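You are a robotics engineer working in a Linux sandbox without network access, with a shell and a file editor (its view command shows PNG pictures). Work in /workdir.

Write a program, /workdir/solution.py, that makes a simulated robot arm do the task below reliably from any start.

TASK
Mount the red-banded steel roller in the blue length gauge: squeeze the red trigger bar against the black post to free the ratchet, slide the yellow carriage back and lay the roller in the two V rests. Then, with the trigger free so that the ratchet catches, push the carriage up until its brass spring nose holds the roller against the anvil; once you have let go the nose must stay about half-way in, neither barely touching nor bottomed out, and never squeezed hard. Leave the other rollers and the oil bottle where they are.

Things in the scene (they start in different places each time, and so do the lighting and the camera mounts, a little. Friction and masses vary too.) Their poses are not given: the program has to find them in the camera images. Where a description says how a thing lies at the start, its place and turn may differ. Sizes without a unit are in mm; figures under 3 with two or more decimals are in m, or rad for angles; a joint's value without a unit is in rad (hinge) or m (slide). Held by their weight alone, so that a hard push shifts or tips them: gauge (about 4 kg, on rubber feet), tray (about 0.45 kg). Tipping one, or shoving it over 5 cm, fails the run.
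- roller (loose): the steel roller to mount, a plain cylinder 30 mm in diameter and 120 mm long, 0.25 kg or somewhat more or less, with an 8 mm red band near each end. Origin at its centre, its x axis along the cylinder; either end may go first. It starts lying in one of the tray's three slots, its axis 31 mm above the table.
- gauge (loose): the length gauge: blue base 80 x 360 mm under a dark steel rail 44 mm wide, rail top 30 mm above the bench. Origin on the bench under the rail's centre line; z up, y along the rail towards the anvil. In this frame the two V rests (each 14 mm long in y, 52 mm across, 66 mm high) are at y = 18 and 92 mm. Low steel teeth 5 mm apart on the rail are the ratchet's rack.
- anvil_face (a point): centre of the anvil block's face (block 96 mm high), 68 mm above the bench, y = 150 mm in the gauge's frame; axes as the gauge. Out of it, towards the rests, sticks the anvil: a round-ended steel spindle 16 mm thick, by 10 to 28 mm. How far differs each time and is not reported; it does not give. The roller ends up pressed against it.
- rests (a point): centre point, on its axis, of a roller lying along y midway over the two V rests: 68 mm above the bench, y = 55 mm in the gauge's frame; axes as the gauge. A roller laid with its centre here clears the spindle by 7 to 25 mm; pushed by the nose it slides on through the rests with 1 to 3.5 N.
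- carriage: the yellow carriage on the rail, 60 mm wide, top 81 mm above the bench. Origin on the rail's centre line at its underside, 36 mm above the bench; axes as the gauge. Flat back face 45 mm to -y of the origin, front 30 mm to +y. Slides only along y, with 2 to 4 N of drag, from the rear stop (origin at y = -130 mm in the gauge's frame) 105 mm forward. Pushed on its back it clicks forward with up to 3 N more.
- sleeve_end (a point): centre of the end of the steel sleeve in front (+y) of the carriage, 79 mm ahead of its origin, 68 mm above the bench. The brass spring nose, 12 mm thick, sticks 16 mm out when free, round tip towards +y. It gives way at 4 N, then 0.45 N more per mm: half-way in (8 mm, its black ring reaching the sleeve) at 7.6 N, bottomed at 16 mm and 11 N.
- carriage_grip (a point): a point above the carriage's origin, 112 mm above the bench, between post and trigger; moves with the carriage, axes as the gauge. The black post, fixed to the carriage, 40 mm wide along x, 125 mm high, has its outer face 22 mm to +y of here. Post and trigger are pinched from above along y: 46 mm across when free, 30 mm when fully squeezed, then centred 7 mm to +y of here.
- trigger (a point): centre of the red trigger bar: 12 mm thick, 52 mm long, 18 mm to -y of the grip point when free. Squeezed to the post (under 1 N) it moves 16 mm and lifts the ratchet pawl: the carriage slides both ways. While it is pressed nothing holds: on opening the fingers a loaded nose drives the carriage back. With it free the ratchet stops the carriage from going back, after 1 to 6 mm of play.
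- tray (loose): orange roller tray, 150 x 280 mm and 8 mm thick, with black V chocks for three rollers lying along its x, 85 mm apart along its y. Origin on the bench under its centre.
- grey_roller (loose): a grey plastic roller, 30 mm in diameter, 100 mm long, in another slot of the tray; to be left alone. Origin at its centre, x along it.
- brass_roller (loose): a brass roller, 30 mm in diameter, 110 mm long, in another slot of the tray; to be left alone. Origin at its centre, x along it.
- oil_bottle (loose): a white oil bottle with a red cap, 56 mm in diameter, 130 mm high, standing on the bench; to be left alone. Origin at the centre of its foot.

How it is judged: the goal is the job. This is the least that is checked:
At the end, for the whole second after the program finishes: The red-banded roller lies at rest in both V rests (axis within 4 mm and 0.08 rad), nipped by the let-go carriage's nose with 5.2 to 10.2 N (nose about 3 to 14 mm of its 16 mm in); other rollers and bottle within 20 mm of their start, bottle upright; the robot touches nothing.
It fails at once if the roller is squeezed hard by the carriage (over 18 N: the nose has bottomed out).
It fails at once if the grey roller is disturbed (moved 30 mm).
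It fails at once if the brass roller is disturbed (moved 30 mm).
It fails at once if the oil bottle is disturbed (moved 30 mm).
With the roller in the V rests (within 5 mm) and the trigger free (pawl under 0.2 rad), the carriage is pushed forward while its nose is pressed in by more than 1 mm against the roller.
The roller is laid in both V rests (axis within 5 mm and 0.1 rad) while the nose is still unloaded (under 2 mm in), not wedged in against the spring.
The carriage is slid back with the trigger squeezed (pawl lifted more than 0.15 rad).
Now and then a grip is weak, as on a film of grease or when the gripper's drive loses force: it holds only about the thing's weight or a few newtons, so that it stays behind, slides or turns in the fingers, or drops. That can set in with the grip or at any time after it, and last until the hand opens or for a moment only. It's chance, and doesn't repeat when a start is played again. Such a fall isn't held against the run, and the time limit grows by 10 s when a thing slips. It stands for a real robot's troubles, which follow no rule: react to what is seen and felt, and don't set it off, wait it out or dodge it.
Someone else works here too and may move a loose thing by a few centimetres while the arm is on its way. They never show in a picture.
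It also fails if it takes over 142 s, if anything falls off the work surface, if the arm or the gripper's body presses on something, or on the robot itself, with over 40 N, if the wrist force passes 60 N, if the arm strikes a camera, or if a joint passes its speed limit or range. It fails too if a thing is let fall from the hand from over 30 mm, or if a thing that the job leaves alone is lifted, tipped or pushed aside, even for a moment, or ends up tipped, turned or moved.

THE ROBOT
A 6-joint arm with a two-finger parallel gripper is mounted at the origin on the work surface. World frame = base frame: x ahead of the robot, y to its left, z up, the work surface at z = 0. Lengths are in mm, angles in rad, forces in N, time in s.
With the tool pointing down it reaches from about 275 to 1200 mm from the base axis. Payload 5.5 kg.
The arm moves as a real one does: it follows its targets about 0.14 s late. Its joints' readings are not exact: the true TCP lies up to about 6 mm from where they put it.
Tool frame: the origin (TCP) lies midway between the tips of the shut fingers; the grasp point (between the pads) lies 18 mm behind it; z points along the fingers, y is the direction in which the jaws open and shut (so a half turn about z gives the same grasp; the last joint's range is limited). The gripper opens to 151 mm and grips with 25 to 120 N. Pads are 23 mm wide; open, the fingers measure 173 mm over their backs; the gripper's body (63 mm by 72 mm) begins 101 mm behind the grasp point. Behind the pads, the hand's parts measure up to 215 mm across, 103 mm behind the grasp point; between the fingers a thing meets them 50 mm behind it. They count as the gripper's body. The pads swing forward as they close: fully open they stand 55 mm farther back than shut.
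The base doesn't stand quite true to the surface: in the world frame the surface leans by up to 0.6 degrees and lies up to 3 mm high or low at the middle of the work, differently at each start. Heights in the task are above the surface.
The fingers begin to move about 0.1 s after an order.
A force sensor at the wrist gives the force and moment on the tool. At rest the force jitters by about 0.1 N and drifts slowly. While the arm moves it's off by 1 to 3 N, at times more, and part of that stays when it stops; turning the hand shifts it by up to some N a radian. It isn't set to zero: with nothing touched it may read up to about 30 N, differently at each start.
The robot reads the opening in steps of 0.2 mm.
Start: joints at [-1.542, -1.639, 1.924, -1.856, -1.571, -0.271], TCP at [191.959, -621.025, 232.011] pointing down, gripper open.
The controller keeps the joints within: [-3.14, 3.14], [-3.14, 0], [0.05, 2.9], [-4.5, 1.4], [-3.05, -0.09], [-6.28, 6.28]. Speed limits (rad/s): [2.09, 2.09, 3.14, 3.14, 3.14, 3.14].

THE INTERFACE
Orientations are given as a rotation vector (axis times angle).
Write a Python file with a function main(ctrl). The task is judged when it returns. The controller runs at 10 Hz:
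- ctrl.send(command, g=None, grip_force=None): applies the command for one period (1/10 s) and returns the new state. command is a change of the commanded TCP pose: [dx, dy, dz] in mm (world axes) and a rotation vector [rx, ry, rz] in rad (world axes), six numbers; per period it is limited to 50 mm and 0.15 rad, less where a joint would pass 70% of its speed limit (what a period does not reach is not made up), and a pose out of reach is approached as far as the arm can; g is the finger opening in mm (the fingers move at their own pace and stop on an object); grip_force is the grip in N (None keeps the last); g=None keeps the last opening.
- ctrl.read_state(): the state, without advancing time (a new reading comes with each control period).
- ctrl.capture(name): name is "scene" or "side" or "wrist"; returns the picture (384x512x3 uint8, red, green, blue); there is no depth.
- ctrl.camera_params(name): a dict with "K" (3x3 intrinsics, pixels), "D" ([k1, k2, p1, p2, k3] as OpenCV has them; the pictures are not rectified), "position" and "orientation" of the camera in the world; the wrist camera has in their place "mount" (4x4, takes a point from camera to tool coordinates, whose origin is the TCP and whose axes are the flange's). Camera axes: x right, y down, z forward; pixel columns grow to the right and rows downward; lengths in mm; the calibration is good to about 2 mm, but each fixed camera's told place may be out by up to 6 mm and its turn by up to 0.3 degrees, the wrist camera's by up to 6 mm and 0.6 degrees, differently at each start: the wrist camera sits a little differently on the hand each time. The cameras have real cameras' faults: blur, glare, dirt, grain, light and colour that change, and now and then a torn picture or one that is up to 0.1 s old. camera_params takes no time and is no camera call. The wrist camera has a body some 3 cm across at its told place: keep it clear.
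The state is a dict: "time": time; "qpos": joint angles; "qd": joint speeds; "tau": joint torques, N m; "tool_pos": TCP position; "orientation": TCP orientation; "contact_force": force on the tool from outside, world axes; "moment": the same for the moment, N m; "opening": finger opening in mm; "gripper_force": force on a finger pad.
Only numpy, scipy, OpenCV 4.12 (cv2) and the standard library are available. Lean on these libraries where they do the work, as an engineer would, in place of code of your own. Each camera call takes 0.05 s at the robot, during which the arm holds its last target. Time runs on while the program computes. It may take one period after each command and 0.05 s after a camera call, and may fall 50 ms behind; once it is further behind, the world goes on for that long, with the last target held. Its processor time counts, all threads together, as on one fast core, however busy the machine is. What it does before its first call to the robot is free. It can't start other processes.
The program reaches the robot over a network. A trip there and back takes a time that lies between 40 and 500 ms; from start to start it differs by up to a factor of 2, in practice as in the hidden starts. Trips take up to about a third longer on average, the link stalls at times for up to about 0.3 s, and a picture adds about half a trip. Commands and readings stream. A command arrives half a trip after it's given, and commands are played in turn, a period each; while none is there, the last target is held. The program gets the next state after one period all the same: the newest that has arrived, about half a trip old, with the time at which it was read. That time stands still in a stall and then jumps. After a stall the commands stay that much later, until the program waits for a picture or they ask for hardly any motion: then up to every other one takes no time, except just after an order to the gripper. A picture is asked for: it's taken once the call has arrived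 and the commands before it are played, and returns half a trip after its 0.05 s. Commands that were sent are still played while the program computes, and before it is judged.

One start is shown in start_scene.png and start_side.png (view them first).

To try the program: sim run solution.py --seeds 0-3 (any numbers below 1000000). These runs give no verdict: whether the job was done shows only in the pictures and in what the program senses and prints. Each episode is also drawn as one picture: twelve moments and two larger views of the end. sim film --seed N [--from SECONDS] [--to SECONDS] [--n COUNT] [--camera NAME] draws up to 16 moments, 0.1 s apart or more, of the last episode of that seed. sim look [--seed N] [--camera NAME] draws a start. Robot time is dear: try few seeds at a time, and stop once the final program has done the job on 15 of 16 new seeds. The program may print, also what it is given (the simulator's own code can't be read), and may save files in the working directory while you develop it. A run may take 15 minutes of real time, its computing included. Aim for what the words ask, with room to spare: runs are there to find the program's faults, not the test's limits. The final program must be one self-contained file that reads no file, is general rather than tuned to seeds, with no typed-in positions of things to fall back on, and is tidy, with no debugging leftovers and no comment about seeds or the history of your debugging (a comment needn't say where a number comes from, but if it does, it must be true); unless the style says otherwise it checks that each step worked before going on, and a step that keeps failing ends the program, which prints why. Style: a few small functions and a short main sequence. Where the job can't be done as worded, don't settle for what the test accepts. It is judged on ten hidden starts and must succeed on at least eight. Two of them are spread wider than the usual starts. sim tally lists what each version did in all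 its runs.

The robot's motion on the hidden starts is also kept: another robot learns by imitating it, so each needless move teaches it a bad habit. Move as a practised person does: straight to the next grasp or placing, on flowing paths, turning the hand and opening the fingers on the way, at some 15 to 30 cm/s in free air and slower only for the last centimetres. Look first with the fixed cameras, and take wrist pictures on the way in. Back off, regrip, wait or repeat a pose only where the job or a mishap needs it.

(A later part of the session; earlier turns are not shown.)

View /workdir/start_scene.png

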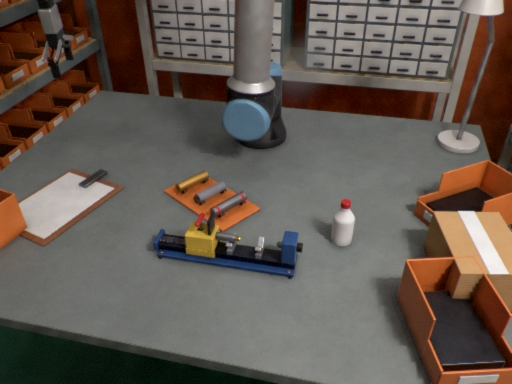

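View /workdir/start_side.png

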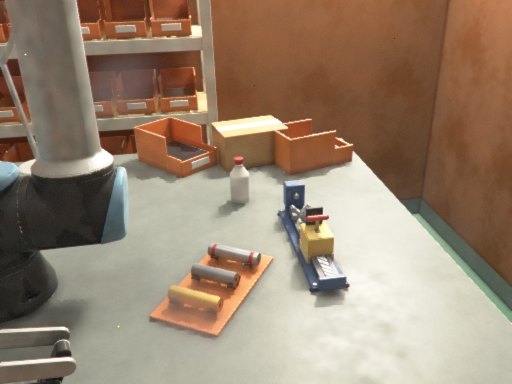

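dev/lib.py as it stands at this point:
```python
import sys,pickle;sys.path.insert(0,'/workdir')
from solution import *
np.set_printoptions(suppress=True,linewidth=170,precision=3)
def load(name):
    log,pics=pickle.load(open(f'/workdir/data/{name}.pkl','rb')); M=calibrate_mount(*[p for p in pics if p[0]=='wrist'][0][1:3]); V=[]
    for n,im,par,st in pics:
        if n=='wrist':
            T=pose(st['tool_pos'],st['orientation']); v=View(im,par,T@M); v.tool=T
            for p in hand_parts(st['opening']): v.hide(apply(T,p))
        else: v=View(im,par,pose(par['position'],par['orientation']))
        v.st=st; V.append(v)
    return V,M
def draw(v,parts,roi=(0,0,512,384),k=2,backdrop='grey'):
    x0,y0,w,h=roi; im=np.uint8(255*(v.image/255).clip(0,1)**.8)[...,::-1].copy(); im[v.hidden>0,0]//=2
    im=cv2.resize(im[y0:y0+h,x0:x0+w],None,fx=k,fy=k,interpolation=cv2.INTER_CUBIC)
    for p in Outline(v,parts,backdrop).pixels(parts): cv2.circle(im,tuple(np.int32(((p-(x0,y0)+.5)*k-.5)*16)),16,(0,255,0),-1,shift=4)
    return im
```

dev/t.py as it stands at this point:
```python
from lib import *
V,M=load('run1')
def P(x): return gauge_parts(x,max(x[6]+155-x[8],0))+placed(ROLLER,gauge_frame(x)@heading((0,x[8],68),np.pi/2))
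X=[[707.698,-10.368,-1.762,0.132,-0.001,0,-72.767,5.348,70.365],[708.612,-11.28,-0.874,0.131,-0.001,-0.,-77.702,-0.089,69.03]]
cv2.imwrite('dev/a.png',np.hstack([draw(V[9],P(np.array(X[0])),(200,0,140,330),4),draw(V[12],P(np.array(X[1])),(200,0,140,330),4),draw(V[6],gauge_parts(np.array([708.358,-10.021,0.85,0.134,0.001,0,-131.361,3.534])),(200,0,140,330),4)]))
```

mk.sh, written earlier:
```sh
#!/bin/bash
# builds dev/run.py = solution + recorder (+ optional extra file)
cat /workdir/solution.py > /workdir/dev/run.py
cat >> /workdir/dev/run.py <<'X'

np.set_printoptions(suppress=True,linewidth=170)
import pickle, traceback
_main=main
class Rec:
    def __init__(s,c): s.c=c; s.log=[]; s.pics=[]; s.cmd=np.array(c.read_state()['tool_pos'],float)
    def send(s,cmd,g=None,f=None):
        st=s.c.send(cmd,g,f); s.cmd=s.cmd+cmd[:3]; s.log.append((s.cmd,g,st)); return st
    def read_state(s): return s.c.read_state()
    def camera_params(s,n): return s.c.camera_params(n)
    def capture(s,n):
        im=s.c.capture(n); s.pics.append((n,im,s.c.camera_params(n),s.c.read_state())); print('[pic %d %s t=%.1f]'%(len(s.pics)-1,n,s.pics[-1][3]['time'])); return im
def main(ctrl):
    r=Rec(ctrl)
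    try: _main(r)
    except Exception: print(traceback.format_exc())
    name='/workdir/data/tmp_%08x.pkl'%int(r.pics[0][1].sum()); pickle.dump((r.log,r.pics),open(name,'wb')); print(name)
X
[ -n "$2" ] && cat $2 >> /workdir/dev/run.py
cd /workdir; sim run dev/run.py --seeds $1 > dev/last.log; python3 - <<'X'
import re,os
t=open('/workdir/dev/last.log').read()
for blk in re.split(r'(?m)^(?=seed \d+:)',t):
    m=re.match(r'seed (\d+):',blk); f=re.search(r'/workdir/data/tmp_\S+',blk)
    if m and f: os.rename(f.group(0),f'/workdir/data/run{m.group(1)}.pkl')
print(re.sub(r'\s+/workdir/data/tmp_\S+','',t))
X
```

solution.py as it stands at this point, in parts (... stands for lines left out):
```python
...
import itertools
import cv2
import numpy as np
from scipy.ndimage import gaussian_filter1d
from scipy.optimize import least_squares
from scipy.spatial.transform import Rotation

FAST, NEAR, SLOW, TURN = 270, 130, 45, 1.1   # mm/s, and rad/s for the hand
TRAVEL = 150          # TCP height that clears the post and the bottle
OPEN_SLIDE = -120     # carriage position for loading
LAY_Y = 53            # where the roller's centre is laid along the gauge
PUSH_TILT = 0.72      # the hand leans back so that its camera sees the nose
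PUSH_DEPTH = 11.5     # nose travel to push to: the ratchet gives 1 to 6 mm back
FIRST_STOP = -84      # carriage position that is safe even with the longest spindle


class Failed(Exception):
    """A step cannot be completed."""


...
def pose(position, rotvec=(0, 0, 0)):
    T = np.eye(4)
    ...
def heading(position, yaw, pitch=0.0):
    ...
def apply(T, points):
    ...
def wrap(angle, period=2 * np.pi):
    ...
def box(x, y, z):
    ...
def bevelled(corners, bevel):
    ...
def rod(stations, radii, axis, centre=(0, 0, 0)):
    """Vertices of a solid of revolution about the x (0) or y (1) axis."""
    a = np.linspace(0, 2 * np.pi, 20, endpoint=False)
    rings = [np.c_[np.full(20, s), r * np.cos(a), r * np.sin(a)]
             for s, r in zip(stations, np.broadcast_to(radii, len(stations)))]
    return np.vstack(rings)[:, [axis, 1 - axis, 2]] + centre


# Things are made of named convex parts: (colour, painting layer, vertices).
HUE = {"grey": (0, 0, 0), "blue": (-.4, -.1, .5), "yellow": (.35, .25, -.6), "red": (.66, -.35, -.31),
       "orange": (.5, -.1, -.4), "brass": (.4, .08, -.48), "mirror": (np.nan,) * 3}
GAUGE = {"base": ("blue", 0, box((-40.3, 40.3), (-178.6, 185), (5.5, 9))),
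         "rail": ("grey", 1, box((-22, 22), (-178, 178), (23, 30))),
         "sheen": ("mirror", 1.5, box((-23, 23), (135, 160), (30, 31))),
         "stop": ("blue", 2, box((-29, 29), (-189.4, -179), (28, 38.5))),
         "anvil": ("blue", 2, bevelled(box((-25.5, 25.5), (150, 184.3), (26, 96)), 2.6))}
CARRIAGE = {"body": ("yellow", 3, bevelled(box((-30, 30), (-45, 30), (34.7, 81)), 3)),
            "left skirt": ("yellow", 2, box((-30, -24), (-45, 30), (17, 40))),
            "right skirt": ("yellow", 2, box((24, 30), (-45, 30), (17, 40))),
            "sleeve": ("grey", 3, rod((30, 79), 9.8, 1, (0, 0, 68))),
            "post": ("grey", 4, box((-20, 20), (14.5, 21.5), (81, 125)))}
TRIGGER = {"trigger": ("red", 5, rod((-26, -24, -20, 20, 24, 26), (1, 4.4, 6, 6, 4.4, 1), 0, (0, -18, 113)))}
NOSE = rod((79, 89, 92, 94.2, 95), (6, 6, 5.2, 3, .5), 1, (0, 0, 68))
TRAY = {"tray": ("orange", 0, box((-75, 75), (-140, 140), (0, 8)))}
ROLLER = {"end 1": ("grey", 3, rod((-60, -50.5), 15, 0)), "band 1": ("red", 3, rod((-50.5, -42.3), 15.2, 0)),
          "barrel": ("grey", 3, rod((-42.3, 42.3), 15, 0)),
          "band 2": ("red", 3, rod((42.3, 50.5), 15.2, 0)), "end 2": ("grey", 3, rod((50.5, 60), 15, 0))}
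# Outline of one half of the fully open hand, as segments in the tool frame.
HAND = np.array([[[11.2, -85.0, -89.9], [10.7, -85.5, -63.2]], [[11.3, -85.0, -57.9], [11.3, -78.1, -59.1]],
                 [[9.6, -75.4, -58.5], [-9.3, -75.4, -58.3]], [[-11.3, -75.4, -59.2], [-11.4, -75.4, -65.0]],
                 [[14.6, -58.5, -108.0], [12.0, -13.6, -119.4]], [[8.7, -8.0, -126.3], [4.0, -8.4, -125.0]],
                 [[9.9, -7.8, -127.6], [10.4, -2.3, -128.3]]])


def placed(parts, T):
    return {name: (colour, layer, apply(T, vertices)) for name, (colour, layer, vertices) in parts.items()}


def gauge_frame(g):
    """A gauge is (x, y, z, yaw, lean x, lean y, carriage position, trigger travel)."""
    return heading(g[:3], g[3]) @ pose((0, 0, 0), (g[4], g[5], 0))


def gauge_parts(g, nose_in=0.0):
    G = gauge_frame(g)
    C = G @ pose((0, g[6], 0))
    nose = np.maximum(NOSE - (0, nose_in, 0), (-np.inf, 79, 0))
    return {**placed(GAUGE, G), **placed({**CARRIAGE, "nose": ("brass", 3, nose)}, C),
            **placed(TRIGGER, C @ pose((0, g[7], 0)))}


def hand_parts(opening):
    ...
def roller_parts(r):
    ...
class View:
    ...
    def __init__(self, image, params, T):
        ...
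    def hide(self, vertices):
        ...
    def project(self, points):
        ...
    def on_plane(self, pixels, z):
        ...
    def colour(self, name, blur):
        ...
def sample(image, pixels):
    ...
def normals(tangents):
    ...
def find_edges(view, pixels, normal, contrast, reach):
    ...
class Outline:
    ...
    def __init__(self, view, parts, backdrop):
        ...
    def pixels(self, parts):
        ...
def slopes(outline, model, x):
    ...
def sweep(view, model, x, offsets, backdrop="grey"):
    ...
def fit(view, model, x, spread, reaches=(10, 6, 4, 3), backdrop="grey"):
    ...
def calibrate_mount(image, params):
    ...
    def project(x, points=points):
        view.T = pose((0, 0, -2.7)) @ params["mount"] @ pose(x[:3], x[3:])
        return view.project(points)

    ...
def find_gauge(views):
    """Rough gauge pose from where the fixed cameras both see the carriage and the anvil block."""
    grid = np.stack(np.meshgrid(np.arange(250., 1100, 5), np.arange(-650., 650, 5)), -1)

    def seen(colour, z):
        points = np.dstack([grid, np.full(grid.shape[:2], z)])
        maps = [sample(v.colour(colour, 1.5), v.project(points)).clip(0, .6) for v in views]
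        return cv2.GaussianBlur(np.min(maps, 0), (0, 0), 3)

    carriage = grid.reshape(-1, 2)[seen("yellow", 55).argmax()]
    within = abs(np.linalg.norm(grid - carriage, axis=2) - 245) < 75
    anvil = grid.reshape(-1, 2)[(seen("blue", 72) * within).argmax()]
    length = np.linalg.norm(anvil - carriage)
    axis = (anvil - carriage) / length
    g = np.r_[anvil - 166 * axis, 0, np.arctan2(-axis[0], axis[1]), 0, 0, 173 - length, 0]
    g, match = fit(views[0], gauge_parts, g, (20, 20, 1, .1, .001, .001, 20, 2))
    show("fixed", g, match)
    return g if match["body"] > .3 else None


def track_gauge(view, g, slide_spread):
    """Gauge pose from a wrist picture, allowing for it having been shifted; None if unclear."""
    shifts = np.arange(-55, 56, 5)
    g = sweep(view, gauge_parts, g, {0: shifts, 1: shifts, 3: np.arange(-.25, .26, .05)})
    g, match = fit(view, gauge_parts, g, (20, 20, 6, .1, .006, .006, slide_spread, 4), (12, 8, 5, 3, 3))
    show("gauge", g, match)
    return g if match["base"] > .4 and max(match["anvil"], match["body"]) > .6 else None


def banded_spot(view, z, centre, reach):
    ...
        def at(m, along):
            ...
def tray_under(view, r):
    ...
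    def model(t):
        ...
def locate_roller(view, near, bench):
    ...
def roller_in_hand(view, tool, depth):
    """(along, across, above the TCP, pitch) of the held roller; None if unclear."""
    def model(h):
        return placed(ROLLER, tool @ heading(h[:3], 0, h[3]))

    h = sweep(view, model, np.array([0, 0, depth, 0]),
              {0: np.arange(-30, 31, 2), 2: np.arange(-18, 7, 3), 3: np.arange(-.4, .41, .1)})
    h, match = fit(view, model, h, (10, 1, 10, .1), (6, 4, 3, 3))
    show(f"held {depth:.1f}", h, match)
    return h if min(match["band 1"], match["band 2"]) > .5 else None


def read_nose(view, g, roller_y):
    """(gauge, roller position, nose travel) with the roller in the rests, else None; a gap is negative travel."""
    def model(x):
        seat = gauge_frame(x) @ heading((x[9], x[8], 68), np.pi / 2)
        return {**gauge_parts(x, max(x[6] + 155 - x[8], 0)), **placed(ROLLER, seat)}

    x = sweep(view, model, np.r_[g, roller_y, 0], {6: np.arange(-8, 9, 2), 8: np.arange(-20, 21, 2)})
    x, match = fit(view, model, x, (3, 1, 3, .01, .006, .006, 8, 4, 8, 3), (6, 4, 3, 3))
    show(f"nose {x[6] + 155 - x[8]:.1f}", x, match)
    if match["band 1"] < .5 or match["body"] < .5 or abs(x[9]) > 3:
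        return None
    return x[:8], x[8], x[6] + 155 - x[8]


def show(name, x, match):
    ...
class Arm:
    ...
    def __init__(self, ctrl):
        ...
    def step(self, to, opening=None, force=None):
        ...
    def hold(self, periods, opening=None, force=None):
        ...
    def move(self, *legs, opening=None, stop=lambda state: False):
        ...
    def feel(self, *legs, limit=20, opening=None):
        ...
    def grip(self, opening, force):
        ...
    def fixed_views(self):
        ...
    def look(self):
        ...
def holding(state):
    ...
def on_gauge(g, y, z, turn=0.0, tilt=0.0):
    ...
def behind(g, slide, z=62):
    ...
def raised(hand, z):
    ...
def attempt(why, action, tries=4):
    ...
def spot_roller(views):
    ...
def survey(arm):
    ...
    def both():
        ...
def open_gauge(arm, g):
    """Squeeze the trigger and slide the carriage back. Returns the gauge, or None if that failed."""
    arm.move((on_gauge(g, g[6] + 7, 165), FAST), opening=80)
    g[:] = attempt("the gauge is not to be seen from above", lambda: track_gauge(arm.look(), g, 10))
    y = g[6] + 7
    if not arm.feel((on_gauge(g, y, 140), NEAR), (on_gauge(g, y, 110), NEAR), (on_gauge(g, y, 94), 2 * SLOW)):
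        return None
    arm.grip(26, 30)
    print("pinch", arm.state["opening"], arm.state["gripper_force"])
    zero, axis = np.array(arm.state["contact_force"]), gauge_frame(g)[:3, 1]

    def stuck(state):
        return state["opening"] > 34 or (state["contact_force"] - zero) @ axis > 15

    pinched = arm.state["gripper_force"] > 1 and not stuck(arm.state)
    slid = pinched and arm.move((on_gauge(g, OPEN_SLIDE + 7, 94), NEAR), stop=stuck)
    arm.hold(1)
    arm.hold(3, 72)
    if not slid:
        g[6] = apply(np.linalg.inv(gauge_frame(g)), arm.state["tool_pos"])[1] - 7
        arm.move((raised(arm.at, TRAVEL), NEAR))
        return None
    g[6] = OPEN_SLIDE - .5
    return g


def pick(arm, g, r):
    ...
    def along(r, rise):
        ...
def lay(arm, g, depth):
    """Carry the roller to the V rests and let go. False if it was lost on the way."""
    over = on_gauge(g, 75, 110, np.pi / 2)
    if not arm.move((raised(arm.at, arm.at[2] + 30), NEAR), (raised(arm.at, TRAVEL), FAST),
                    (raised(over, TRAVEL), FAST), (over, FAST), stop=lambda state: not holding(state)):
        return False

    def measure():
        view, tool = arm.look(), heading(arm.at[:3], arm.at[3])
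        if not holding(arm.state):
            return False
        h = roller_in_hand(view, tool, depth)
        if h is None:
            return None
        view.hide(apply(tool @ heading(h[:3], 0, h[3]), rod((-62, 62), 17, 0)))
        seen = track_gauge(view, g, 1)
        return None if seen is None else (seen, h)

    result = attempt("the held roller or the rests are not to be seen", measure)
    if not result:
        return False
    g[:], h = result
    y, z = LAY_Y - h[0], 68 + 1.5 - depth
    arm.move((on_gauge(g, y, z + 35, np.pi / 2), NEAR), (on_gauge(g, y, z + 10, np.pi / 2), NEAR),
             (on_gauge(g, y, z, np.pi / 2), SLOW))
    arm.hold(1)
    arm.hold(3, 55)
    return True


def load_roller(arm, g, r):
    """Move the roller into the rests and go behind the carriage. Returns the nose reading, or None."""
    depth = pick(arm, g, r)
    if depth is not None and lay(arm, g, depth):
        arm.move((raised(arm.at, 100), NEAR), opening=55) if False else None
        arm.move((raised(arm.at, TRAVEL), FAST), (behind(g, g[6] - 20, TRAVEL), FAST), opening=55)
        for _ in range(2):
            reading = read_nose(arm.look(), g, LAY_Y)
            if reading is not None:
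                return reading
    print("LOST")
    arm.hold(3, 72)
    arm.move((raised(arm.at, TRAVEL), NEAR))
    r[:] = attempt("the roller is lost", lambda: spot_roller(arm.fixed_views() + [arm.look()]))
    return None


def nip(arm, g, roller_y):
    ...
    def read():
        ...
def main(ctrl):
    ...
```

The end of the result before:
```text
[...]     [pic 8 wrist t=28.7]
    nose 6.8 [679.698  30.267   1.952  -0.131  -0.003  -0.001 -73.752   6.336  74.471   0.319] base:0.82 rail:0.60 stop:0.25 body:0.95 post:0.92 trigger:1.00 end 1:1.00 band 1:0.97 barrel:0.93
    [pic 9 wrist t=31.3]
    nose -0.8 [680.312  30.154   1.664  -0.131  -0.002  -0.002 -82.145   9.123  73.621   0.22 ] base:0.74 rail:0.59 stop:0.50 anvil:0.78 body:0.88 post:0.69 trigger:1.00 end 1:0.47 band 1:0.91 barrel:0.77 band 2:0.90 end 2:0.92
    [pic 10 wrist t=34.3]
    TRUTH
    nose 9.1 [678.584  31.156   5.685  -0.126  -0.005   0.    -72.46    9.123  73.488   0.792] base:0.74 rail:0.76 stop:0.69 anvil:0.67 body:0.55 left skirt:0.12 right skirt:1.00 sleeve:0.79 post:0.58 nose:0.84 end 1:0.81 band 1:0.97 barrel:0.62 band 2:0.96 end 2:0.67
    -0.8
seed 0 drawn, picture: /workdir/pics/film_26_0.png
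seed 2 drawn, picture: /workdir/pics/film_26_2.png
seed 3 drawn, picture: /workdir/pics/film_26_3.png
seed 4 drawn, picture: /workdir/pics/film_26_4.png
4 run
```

```bash
cd /workdir; python3 - <<'E'
s=open('solution.py').read()
s=s.replace('''            "post": ("grey", 4, box((-20, 20), (14.5, 21.5), (81, 125)))}
TRIGGER = {"trigger": ("red", 5, rod((-26, -24, -20, 20, 24, 26), (1, 4.4, 6, 6, 4.4, 1), 0, (0, -18, 113)))}
''','''            "post": ("grey", 4, box((-20, 20), (14.5, 21.5), (81, 125))),
            "trigger's play": ("unknown", 5, bevelled(box((-27, 27), (-25, -3), (106, 120)), 4))}
''').replace('"mirror": (np','"unknown": (np').replace('"sheen": ("mirror"','"anvil\'s reflection": ("unknown"')
s=s.replace('''    return {**placed(GAUGE, G), **placed({**CARRIAGE, "nose": ("brass", 3, nose)}, C),
            **placed(TRIGGER, C @ pose((0, g[7], 0)))}''','''    return {**placed(GAUGE, G), **placed({**CARRIAGE, "nose": ("brass", 3, nose)}, C)}''').replace(", carriage position, trigger travel)",", carriage position)")
s=s.replace("173 - length, 0]","173 - length]").replace(".001, .001, 20, 2))",".001, .001, 20))")
s=s.replace("def track_gauge(view, g, slide_spread):","def track_gauge(view, g, spread):").replace("(20, 20, 6, .1, .006, .006, slide_spread, 4)","spread")
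s=s.replace("track_gauge(arm.look(), g, 10)","track_gauge(arm.look(), g, (20, 20, 8, .1, .006, .006, 10))").replace("track_gauge(view, g, 1)","track_gauge(view, g, (20, 20, .1, .1, .001, .001, .1))")
a=s.index("def read_nose"); b=s.index("def show")
blk=s[a:b].replace("x[8]","x[7]").replace("x[9]","x[8]").replace("x[:8]","x[:7]").replace("8: np.arange(-20","7: np.arange(-20").replace(".006, 8, 4, 8, 3)",".006, 8, 8, 3)")
s=s[:a]+blk+s[b:]
open('solution.py','w').write(s)
E
cat > dev/t.py <<'E'
from lib import *
import solution as S
G={0:[659.146,-58.041,4.016,-0.146,0.004,-0.004,-45.8],3:[649.183,-43.39,0.883,0.023,0.004,-0.009,-39.9],4:[679.468,32.082,4.936,-0.124,-0.002,-0.002,-41.4],1:[707.8,-16.4,2.28,.133,0,0,-41]}
seq={0:[(6,-120.5,53),(7,-84,66),(8,-83,62),(9,-83,62)],3:[(6,-120.5,53),(7,-84,66),(8,-80,65),(9,-80,65)],4:[(6,-120.5,53),(7,-84,66),(8,-72.5,77),(9,-71.3,74),(10,-71.3,74)],1:[(7,-77.5,72),(8,-69.3,76),(9,-63.5,76),(10,-67,76),(11,-67,76),(12,-67,76)]}
for s in G:
    V,M=load(f'run{s}'); print('seed',s)
    g=track_gauge(V[3],np.array(G[s]),(20,20,8,.1,.006,.006,10)); g[6]=-120.5
    v=V[5]; T=v.tool@pose((0,0,0),(np.pi,0,0))
    def m(x): return placed({k:(c,3,rod(sp,x[2] if c=='red' else 15,0)) for k,(c,sp) in enumerate((('grey',(-60,-x[1])),('red',(-x[1],-x[0])),('grey',(-x[0],x[0])),('red',(x[0],x[1])),('grey',(x[1],60))))},T@pose((x[3],x[4],16.6)))
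    print('dims',fit(v,m,np.array([42.3,50.5,15,0,0]),(3,3,3,3,3),(5,3,3))[0])
    v.hide(apply(T@pose((0,0,16.6)),rod((-62,62),17,0)))
    g2=track_gauge(v,g,(20,20,.1,.1,.001,.001,.1)); print('   dxy',g2[:2]-g[:2])
    for i,sl,ry in seq[s]:
        g[6]=sl; print(i,end=' '); read_nose(V[i],g,ry)
E
python3 dev/t.py | cut -c1-200
```

```text
seed 0
gauge [659.286 -58.015   4.305  -0.146   0.006  -0.006 -45.716] base:0.63 rail:0.55 stop:0.92 anvil:0.29 body:0.89 right skirt:0.96 sleeve:0.73 post:0.77 nose:0.89
dims [42.331 50.431 15.238 -2.132  0.151]
gauge [ 659.502  -60.646    4.309   -0.149    0.006   -0.006 -120.5  ] base:0.93 rail:0.65 anvil:1.00
   dxy [ 0.215 -2.63 ]
6 nose -18.7 [ 659.767  -58.397    1.      -0.149    0.008   -0.007 -119.545   54.126   -0.425] base:0.76 rail:0.74 stop:0.50 body:0.92 left skirt:0.38 right skirt:0.25 sleeve:0.38 post:0.68 nose:0.60
7 nose 7.5 [659.334 -58.095   2.586  -0.152   0.005  -0.002 -88.256  59.213  -0.319] base:0.72 rail:0.63 body:0.88 left skirt:0.12 right skirt:0.12 post:0.76 end 1:0.92 band 1:0.93 barrel:1.00
8 nose 9.7 [659.664 -58.255   2.109  -0.15    0.006  -0.005 -86.392  58.939  -0.336] base:0.80 rail:0.72 stop:0.25 anvil:0.36 body:0.94 post:0.77 end 1:1.00 band 1:1.00 barrel:0.84 band 2:0.80 end 2:0
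9 nose 10.1 [659.493 -57.786   4.632  -0.153   0.004  -0.007 -84.495  60.369  -0.633] base:0.63 rail:0.42 stop:0.92 anvil:0.20 body:0.67 left skirt:0.12 right skirt:0.97 sleeve:0.55 post:0.57 nose:0.6
seed 3
gauge [649.268 -43.513   0.806   0.022   0.007  -0.013 -39.618] base:0.85 rail:0.84 stop:0.97 anvil:0.89 body:0.87 right skirt:1.00 sleeve:0.78 post:0.72 nose:1.00
dims [42.358 50.301 15.611 -1.111  0.212]
gauge [ 649.941  -46.041    0.799    0.023    0.007   -0.013 -120.5  ] base:0.95 rail:0.25 anvil:1.00
   dxy [ 0.673 -2.527]
6 nose -20.0 [ 648.625  -44.13    -2.969    0.023    0.007   -0.014 -120.461   54.556   -0.238] base:0.76 rail:0.66 stop:0.43 body:1.00 left skirt:0.12 right skirt:0.25 sleeve:0.38 post:0.90 nose:0.91
7 nose 4.0 [648.802 -44.106  -1.04    0.022   0.005  -0.013 -87.865  63.105  -0.21 ] base:0.65 rail:0.47 stop:0.50 body:0.89 left skirt:0.12 right skirt:0.25 post:0.69 end 1:0.61 band 1:0.94 barrel:1.
8 nose 7.0 [648.749 -43.79   -2.701   0.022   0.007  -0.013 -84.653  63.307  -0.128] base:0.63 rail:0.47 stop:0.25 anvil:0.62 body:1.00 post:0.87 end 1:0.75 band 1:0.96 barrel:0.73 band 2:0.79 end 2:1
9 nose 6.4 [649.122 -43.67    0.818   0.021   0.006  -0.016 -83.35   65.226  -0.265] base:0.81 rail:0.74 stop:0.76 anvil:0.73 body:0.98 left skirt:0.12 right skirt:0.97 sleeve:0.64 post:0.97 nose:0.25
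seed 4
gauge [679.498  32.097   5.067  -0.124  -0.004  -0.003 -41.553] base:0.88 rail:0.76 stop:0.52 anvil:0.76 body:0.94 right skirt:1.00 sleeve:0.75 post:0.86 nose:0.94
dims [42.713 50.547 15.615 -0.77  -0.042]
gauge [ 681.188   29.539    5.07    -0.125   -0.004   -0.003 -120.5  ] base:0.94 rail:0.38 anvil:1.00
   dxy [ 1.69  -2.558]
6 nose -20.0 [ 680.572   31.117    2.23    -0.129   -0.001   -0.004 -121.069   53.957   -0.098] base:0.86 rail:0.81 stop:0.97 body:0.98 left skirt:0.75 right skirt:0.75 sleeve:0.38 post:0.86 nose:1.00
7 nose -1.1 [679.887  31.736   2.64   -0.131  -0.004  -0.002 -86.581  69.496   0.149] base:0.83 rail:0.51 body:0.95 right skirt:0.12 sleeve:0.25 post:0.88 nose:0.43 end 1:0.77 band 1:0.97 barrel:1.00
8 nose 7.0 [679.864  31.998   2.614  -0.13   -0.004  -0.001 -76.048  71.97    0.391] base:0.84 rail:0.53 body:0.97 post:0.88 end 1:0.92 band 1:0.94 barrel:1.00
9 nose 8.8 [680.463  31.843   3.125  -0.131  -0.003  -0.002 -75.745  70.488   0.083] base:0.80 rail:0.55 anvil:0.83 body:0.95 post:0.86 end 1:0.70 band 1:0.88 barrel:0.80 band 2:0.81 end 2:0.92
10 nose 8.8 [678.528  31.866   5.025  -0.126  -0.006  -0.001 -73.414  72.832   1.115] base:0.76 rail:0.66 stop:0.63 anvil:0.69 body:0.74 left skirt:0.12 right skirt:1.00 sleeve:0.79 post:0.52 nose:0.7
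seed 1
gauge [707.683 -16.602   2.037   0.133   0.002   0.001 -40.722] base:0.73 rail:0.57 stop:0.95 anvil:0.73 body:0.95 right skirt:1.00 sleeve:0.86 post:0.89 nose:1.00
dims [42.663 50.729 15.264 -0.307  0.131]
gauge [ 710.086  -18.465    2.038    0.135    0.002    0.001 -120.5  ] base:0.88 rail:0.45 anvil:1.00 right skirt:0.50
   dxy [ 2.404 -1.863]
7 nose 0.5 [708.53  -17.18   -0.41    0.132  -0.      0.001 -79.788  74.674   0.223] base:0.72 rail:0.60 stop:1.00 body:0.89 right skirt:0.12 sleeve:0.38 post:0.82 nose:0.57 end 1:0.78 band 1:0.91 bar
8 nose 7.9 [708.534 -17.276  -0.557   0.132   0.001   0.001 -71.884  75.259   0.249] base:0.73 rail:0.68 stop:1.00 body:0.88 post:0.71 end 1:0.93 band 1:0.88 barrel:1.00
9 nose 13.4 [708.553 -17.335  -0.398   0.132   0.      0.    -66.332  75.274   0.183] base:0.72 rail:0.69 stop:1.00 body:0.86 left skirt:0.12 right skirt:0.12 post:0.70 end 1:0.92 band 1:0.94 barrel:1
10 nose 11.1 [708.569 -17.61   -0.074   0.132   0.001   0.    -69.065  74.81    0.067] base:0.74 rail:0.65 stop:0.83 body:0.98 left skirt:0.60 right skirt:0.50 post:0.63 end 1:0.92 band 1:0.97 barrel:
11 nose 11.5 [708.593 -17.242  -0.771   0.13    0.002   0.002 -69.371  74.137   0.526] base:0.69 rail:0.57 stop:1.00 anvil:0.21 body:0.98 post:0.82 end 1:0.90 band 1:0.91 barrel:0.60 band 2:0.76 end 2
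12 nose 9.6 [709.299 -17.113   2.228   0.131  -0.002   0.001 -70.423  74.938  -0.045] base:0.76 rail:0.52 stop:0.67 body:1.00 left skirt:0.89 right skirt:0.44 end 1:0.69 band 1:1.00 barrel:1.00 band 2
```

```bash
cd /workdir; python3 - <<'E'
s=open('solution.py').read()
a=s.index("HAND = np.array"); b=s.index("def placed")
s=s[:a]+'''HAND = np.array([[[12.2, -85.0, -89.9], [11.7, -85.5, -63.2]], [[12.3, -85.0, -57.9], [12.3, -78.1, -59.1]],
                 [[10.6, -75.4, -58.5], [-8.3, -75.4, -58.3]], [[-10.3, -75.4, -59.2], [-10.4, -75.4, -65.0]],
                 [[15.6, -58.5, -108.0], [13.0, -13.6, -119.4]], [[9.7, -8.0, -126.3], [5.0, -8.4, -125.0]],
                 [[10.9, -7.8, -127.6], [11.4, -2.3, -128.3]]])
MOUNT_BIAS = (1, 0, -2.7)   # where the wrist camera sits on average, from its told place


'''+s[b:]
s=s.replace("pose((0, 0, -2.7)) @ params","pose(MOUNT_BIAS) @ params")
s=s.replace("42.3","42.5").replace("15.2, 0)","15.4, 0)").replace("(20, 20, 8, .1, .006, .006, 10)","(20, 20, 8, .1, .003, .003, 10)").replace("FIRST_STOP = -84","FIRST_STOP = -83")
s=s.replace("fit(view, model, h, (10, 1, 10, .1)","fit(view, model, h, (10, 1, 10, .03)")
a=s.index("    y, z = LAY_Y - h[0]"); b=s.index("    arm.hold(1)\n    arm.hold(3, 55)")
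s=s[:a]+'''    tilt = -h[3] if abs(h[3]) > .12 else 0
    along, _, up = apply(heading((0, 0, 0), 0, tilt), (h[0], 0, min(depth, h[2] + 1)))

    def over_seat(gap):
        return on_gauge(g, LAY_Y - along, 68 + gap - up, np.pi / 2, tilt)

    arm.move((over_seat(35), NEAR), (over_seat(12), NEAR), (over_seat(2), SLOW))
'''+s[b:]
s=s.replace("        arm.move((raised(arm.at, 100), NEAR), opening=55) if False else None\n","")
open('solution.py','w').write(s)
E
dev/mk.sh 2,5,6,7,8,9 dev/x_truth.py | cut -c1-170 | grep -v -e 'pic ' -e drawn -e ^.....fixed
```

```text
seed 2: ran (33.7 s, 0.49 s of it while the program computed)
  peaks (forces smoothed over 0.04 s; joint_speed as a share of its limit): {'wrist_N': 13.81, 'joint_speed': 0.49}; upsets: ['gauge was moved 19 mm at 5.5 s']
  printed:
    fixed [683.666 -39.452  -0.265  -0.117   0.      0.    -30.563] base:0.66 rail:0.28 stop:0.33 anvil:0.62 body:0.88 left skirt:0.25 right skirt:1.00 sleeve:0.73 post:0
    spot 0.23128949 [497.5 210.   31.    0.    0. ]
    gauge [701.646 -56.165   0.587  -0.123  -0.      0.001 -32.717] base:0.62 rail:0.40 stop:0.89 anvil:0.59 body:0.91 right skirt:0.96 sleeve:0.75 post:0.92 nose:0.69
    pinch 26.549999999999997 15.403861999511719
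    tray [507.792 129.909  -0.018   0.133] tray:0.96
    roller 0.44 [494.751 213.36   30.978   0.127   0.   ] end 1:0.50 band 1:0.81 barrel:0.57 band 2:0.97 end 2:0.71
    grip 27.080999999999996 59.68352537602186
    held 16.7 [-5.37   0.044  9.514 -0.082] end 1:0.75 band 1:0.95 barrel:0.96 band 2:0.97 end 2:1.00
    gauge [ 701.494  -59.156    0.58    -0.126   -0.       0.001 -120.5  ] base:0.87 rail:0.59 anvil:1.00
    nose -22.1 [ 701.744  -59.09    -1.535   -0.132   -0.      -0.003 -117.8     59.326   -0.983] base:0.23 rail:0.10 body:0.81 left skirt:0.25 right skirt:0.12 sleeve:0.
    nose 3.3 [700.736 -59.097  -1.125  -0.129  -0.     -0.003 -83.608  68.129  -0.597] base:0.25 rail:0.09 body:0.90 left skirt:0.25 right skirt:0.12 sleeve:0.12 post:0.3
    nose 9.0 [700.847 -58.933  -1.203  -0.129  -0.     -0.003 -78.723  67.252  -0.476] base:0.20 rail:0.12 stop:0.25 anvil:0.15 body:0.98 post:0.57 end 1:0.80 band 1:0.87
    TRUTH
    nose 9.9 [700.376 -57.125   0.516  -0.125   0.002  -0.    -78.404  66.671   0.416] base:0.62 rail:0.22 stop:0.40 anvil:0.40 body:0.86 left skirt:0.12 right skirt:0.97
    9.0
seed 5: ran (31.25 s, 0.47 s of it while the program computed)
  peaks (forces smoothed over 0.04 s; joint_speed as a share of its limit): {'wrist_N': 15.7, 'joint_speed': 0.53}
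  printed:
    fixed [611.092 121.629  -0.178  -0.052   0.      0.    -32.488] base:0.68 rail:0.41 stop:0.90 anvil:0.96 body:0.97 right skirt:1.00 sleeve:0.75 post:1.00 nose:0.75
    spot 0.3599175 [432.5   37.5   31.     2.88   0.  ]
    gauge [616.848 124.647   0.222  -0.061   0.001  -0.001 -33.249] base:0.73 rail:0.66 stop:0.98 anvil:0.64 body:0.91 right skirt:0.92 sleeve:0.81 post:0.83 nose:0.94
    pinch 26.549999999999997 15.577222555875778
    tray [444.578  47.103   1.421   2.952] tray:0.95
    roller 0.49 [439.095  43.115  32.419   3.026   0.001] end 1:0.61 band 1:0.90 barrel:0.49 band 2:0.48 end 2:0.31
    grip 27.080999999999996 58.74410033226013
    held 16.4 [-0.508 -0.832 13.6    0.012] end 1:0.75 band 1:0.61 barrel:0.83 band 2:0.79 end 2:0.82
    gauge [ 618.399  122.448    0.224   -0.064    0.001   -0.001 -120.5  ] base:0.94 rail:0.74 anvil:1.00
    nose -18.3 [ 618.113  122.441   -3.132   -0.072    0.002   -0.004 -118.606   54.716   -0.061] base:0.76 rail:0.67 stop:0.50 body:0.77 left skirt:0.25 right skirt:0.12
    nose 7.0 [617.574 122.304  -1.112  -0.074   0.     -0.004 -83.965  64.049  -0.412] base:0.69 rail:0.53 stop:0.12 body:0.85 post:0.76 end 1:0.92 band 1:0.90 barrel:1.0
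    nose 7.5 [618.194 122.563  -3.125  -0.073   0.     -0.006 -83.459  64.068  -0.4  ] base:0.76 rail:0.71 stop:0.38 anvil:0.38 body:0.96 post:0.82 end 1:0.80 band 1:0.87
    TRUTH
    nose 8.6 [616.546 123.918   0.677  -0.066   0.006  -0.006 -83.341  63.028   1.351] base:0.61 rail:0.51 stop:0.97 anvil:0.59 body:0.84 left skirt:0.25 right skirt:0.90
    7.5
seed 6: ran (32.11 s, 0.47 s of it while the program computed)
  peaks (forces smoothed over 0.04 s; joint_speed as a share of its limit): {'wrist_N': 13.64, 'joint_speed': 0.51}
  printed:
    fixed [657.507  82.203  -0.088  -0.04    0.     -0.    -39.068] base:0.68 rail:0.50 stop:0.76 anvil:0.59 body:0.90 right skirt:1.00 sleeve:0.75 post:1.00 nose:0.89
    spot 0.34838974 [427.5  125.    31.     0.26   0.  ]
    gauge [659.833  84.146   4.496  -0.038  -0.      0.    -41.186] base:0.53 rail:0.38 stop:0.61 anvil:0.64 body:0.76 right skirt:0.96 sleeve:0.38 post:0.62 nose:0.65
    pinch 26.549999999999997 15.824650973081589
    tray [457.981  34.459   4.251   0.346] tray:0.96
    roller 0.35 [424.239 114.745  35.249   0.362  -0.001] end 1:0.37 band 1:0.79 barrel:0.57 band 2:0.75 end 2:0.47
    grip 27.080999999999996 59.500738084316254
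    held 16.5 [-4.03  -0.406 10.088 -0.081] end 1:0.75 band 1:0.94 barrel:0.96 band 2:0.95 end 2:0.94
    gauge [ 660.884   82.623    4.497   -0.039   -0.       0.    -120.5  ] base:0.80 rail:0.38 anvil:1.00
    nose -21.4 [ 660.278   82.841    2.349   -0.039   -0.001   -0.002 -120.541   55.842    0.327] base:0.74 rail:0.72 stop:0.92 body:0.97 left skirt:0.62 right skirt:0.25
    nose 6.5 [659.948  82.662   2.533  -0.04   -0.004  -0.002 -84.778  63.772   0.113] base:0.72 rail:0.66 stop:0.50 body:0.93 left skirt:0.12 right skirt:0.25 post:0.85 
    nose 8.3 [660.354  82.675   1.687  -0.04   -0.001  -0.002 -83.334  63.324   0.66 ] base:0.65 rail:0.49 stop:0.50 anvil:0.71 body:0.96 post:0.70 end 1:0.82 band 1:0.92
    TRUTH
    nose 8.1 [659.784  83.428   5.208  -0.039  -0.003  -0.001 -82.715  64.171  -0.11 ] base:0.51 rail:0.35 stop:0.59 anvil:0.60 body:0.71 left skirt:0.12 right skirt:0.87
    8.3
seed 7: ran (32.05 s, 0.47 s of it while the program computed)
  peaks (forces smoothed over 0.04 s; joint_speed as a share of its limit): {'wrist_N': 14.43, 'joint_speed': 0.49}
  printed:
    fixed [682.603 -23.552  -0.073  -0.076   0.     -0.    -40.69 ] base:0.66 rail:0.39 stop:0.91 anvil:0.75 body:1.00 right skirt:0.93 sleeve:0.89 post:1.00 nose:0.88
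    spot 0.43383515 [500.     2.5   31.     2.88   0.  ]
    gauge [692.74  -26.324   4.045  -0.082   0.002  -0.002 -42.163] base:0.70 rail:0.73 stop:0.97 anvil:1.00 body:0.94 right skirt:1.00 sleeve:0.46 post:0.87 nose:0.47
    pinch 26.549999999999997 15.332762449979782
    tray [506.232   1.839   0.805   2.976] tray:0.96
    roller 0.60 [507.702   0.284  31.8     2.975  -0.002] end 1:1.00 band 1:1.00 barrel:0.59 band 2:1.00 end 2:0.58
    grip 27.080999999999996 59.3786546587944
    held 16.6 [-8.856  0.145  3.469 -0.184] end 1:0.88 band 1:0.95 barrel:1.00 band 2:0.82 end 2:0.88
    gauge [ 692.34   -28.338    4.042   -0.084    0.002   -0.002 -120.5  ] base:0.86 rail:0.59 anvil:1.00
    nose -22.9 [ 691.501  -27.611    2.071   -0.087    0.      -0.005 -119.737   58.212   -0.138] base:0.72 rail:0.63 stop:1.00 body:1.00 left skirt:0.25 right skirt:0.25
    nose 6.8 [691.436 -27.711   2.068  -0.087  -0.002  -0.01  -84.791  63.38    0.052] base:0.67 rail:0.39 stop:0.88 body:0.85 left skirt:0.12 right skirt:0.25 post:0.77 
    nose 8.2 [691.502 -27.638   0.65   -0.087   0.     -0.007 -83.397  63.442   0.035] base:0.69 rail:0.54 stop:0.75 anvil:0.89 body:0.98 post:1.00 end 1:0.90 band 1:0.96
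    TRUTH
    nose 8.6 [692.581 -26.573   3.846  -0.084   0.006  -0.014 -83.325  63.034   0.045] base:0.77 rail:0.78 stop:0.94 anvil:0.95 body:0.97 right skirt:0.97 sleeve:0.78 pos
    8.2
seed 8: ran (35.81 s, 0.47 s of it while the program computed)
  peaks (forces smoothed over 0.04 s; joint_speed as a share of its limit): {'wrist_N': 14.0, 'joint_speed': 0.48}; upsets: ['gauge was moved 16 mm at 6.1 s']
  printed:
    fixed [702.463  19.33   -0.192   0.084   0.      0.    -49.413] base:0.70 rail:0.43 stop:0.67 anvil:0.95 body:0.93 right skirt:1.00 sleeve:0.70 post:1.00 nose:0.70
    spot 0.37292492 [535.     7.5   31.     0.09   0.  ]
    gauge [706.846  29.025   3.49    0.083  -0.     -0.001 -48.72 ] base:0.65 rail:0.52 stop:0.90 anvil:0.68 body:0.97 right skirt:1.00 sleeve:0.81 post:0.92 nose:0.88
    pinch 26.549999999999997 15.86461454629898
    tray [542.842  29.268   2.008   3.179] tray:0.96
    roller 0.42 [539.102  26.679  33.004   3.094  -0.001] end 1:0.45 band 1:0.45 barrel:0.41 band 2:0.81 end 2:0.48
    grip 27.435 58.24665427207947
    held 16.4 [-9.016  0.322  2.526 -0.195] end 1:0.88 band 1:0.80 barrel:0.87 band 2:0.68 end 2:0.65
    gauge [ 708.691   29.659    3.484    0.095   -0.      -0.001 -120.5  ] base:0.85 rail:0.56 anvil:1.00
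    nose -24.0 [ 707.037   29.373    0.58     0.081    0.002   -0.003 -121.589   57.446   -0.337] base:0.69 rail:0.70 stop:0.95 body:0.97 left skirt:0.75 right skirt:0.75
    nose -1.1 [706.222  29.488   0.462   0.081  -0.001  -0.003 -84.046  72.037   0.082] base:0.67 rail:0.46 stop:0.75 body:0.93 left skirt:0.25 right skirt:0.12 sleeve:0.
    nose 8.7 [706.263  29.463   0.796   0.081  -0.     -0.003 -73.363  72.979  -0.024] base:0.70 rail:0.60 stop:1.00 body:0.93 left skirt:0.25 right skirt:0.12 post:0.90 
    nose 9.6 [706.727  29.474  -0.052   0.081   0.001  -0.003 -72.997  72.359   0.492] base:0.72 rail:0.56 stop:1.00 anvil:0.56 body:0.96 post:0.83 end 1:0.80 band 1:0.91
    TRUTH
    nose 9.2 [705.825  29.848   2.359   0.084  -0.005  -0.002 -73.155  72.653   0.185] base:0.42 rail:0.23 stop:0.42 anvil:0.68 body:0.79 left skirt:0.12 right skirt:1.00
    9.6
seed 9: ran (31.67 s, 0.47 s of it while the program computed)
  peaks (forces smoothed over 0.04 s; joint_speed as a share of its limit): {'wrist_N': 16.01, 'joint_speed': 0.47}; upsets: ['gauge was moved 22 mm at 4.8 s']
  printed:
    fixed [680.639 -59.82   -0.263   0.088   0.      0.    -31.799] base:0.67 rail:0.36 stop:0.81 anvil:0.72 body:0.87 right skirt:1.00 sleeve:0.50 post:0.90 nose:0.62
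    spot 0.2752295 [512.5   -2.5   31.     0.44   0.  ]
    gauge [665.514 -78.792   1.258   0.08   -0.      0.001 -30.831] base:0.62 rail:0.50 stop:0.93 anvil:0.31 body:0.93 right skirt:1.00 sleeve:0.78 post:0.89 nose:0.88
    pinch 26.549999999999997 16.114387214183807
    tray [490.827  75.574   1.823   0.337] tray:0.96
    roller 0.41 [517.395  -5.838  32.818   0.336  -0.   ] end 1:0.52 band 1:0.85 barrel:0.85 band 2:0.86 end 2:0.77
    grip 26.903999999999996 59.62688717991114
    held 16.6 [-4.388  0.084  9.266 -0.082] end 1:0.75 band 1:1.00 barrel:1.00 band 2:0.93 end 2:0.94
    gauge [ 667.021  -79.013    1.254    0.083   -0.       0.001 -120.5  ] base:0.75 rail:0.63 anvil:1.00
    nose -23.2 [ 666.23   -78.863   -1.362    0.077   -0.001    0.    -120.863   57.322   -0.327] base:0.48 rail:0.20 stop:0.11 body:0.77 left skirt:0.12 right skirt:0.12
    nose 1.4 [665.797 -78.909  -0.354   0.076  -0.004   0.002 -84.377  69.248  -0.352] base:0.62 rail:0.48 body:0.85 left skirt:0.12 right skirt:0.25 sleeve:0.38 post:0.6
    nose 11.0 [665.924 -78.922   0.029   0.074  -0.003   0.002 -74.839  69.14   -0.494] base:0.56 rail:0.38 body:0.86 left skirt:0.12 right skirt:0.25 post:0.60 end 1:0.7
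    nose 7.8 [665.963 -78.783  -1.757   0.077  -0.003   0.001 -78.011  69.191  -0.221] base:0.62 rail:0.40 stop:0.50 anvil:0.29 body:0.98 post:0.70 end 1:0.73 band 1:0.91
    TRUTH
    nose 7.2 [665.11  -78.643   1.232   0.083  -0.005   0.001 -78.251  69.536   0.555] base:0.45 rail:0.32 stop:0.73 anvil:0.25 body:0.91 left skirt:0.25 right skirt:0.94
    7.8
6 run
```

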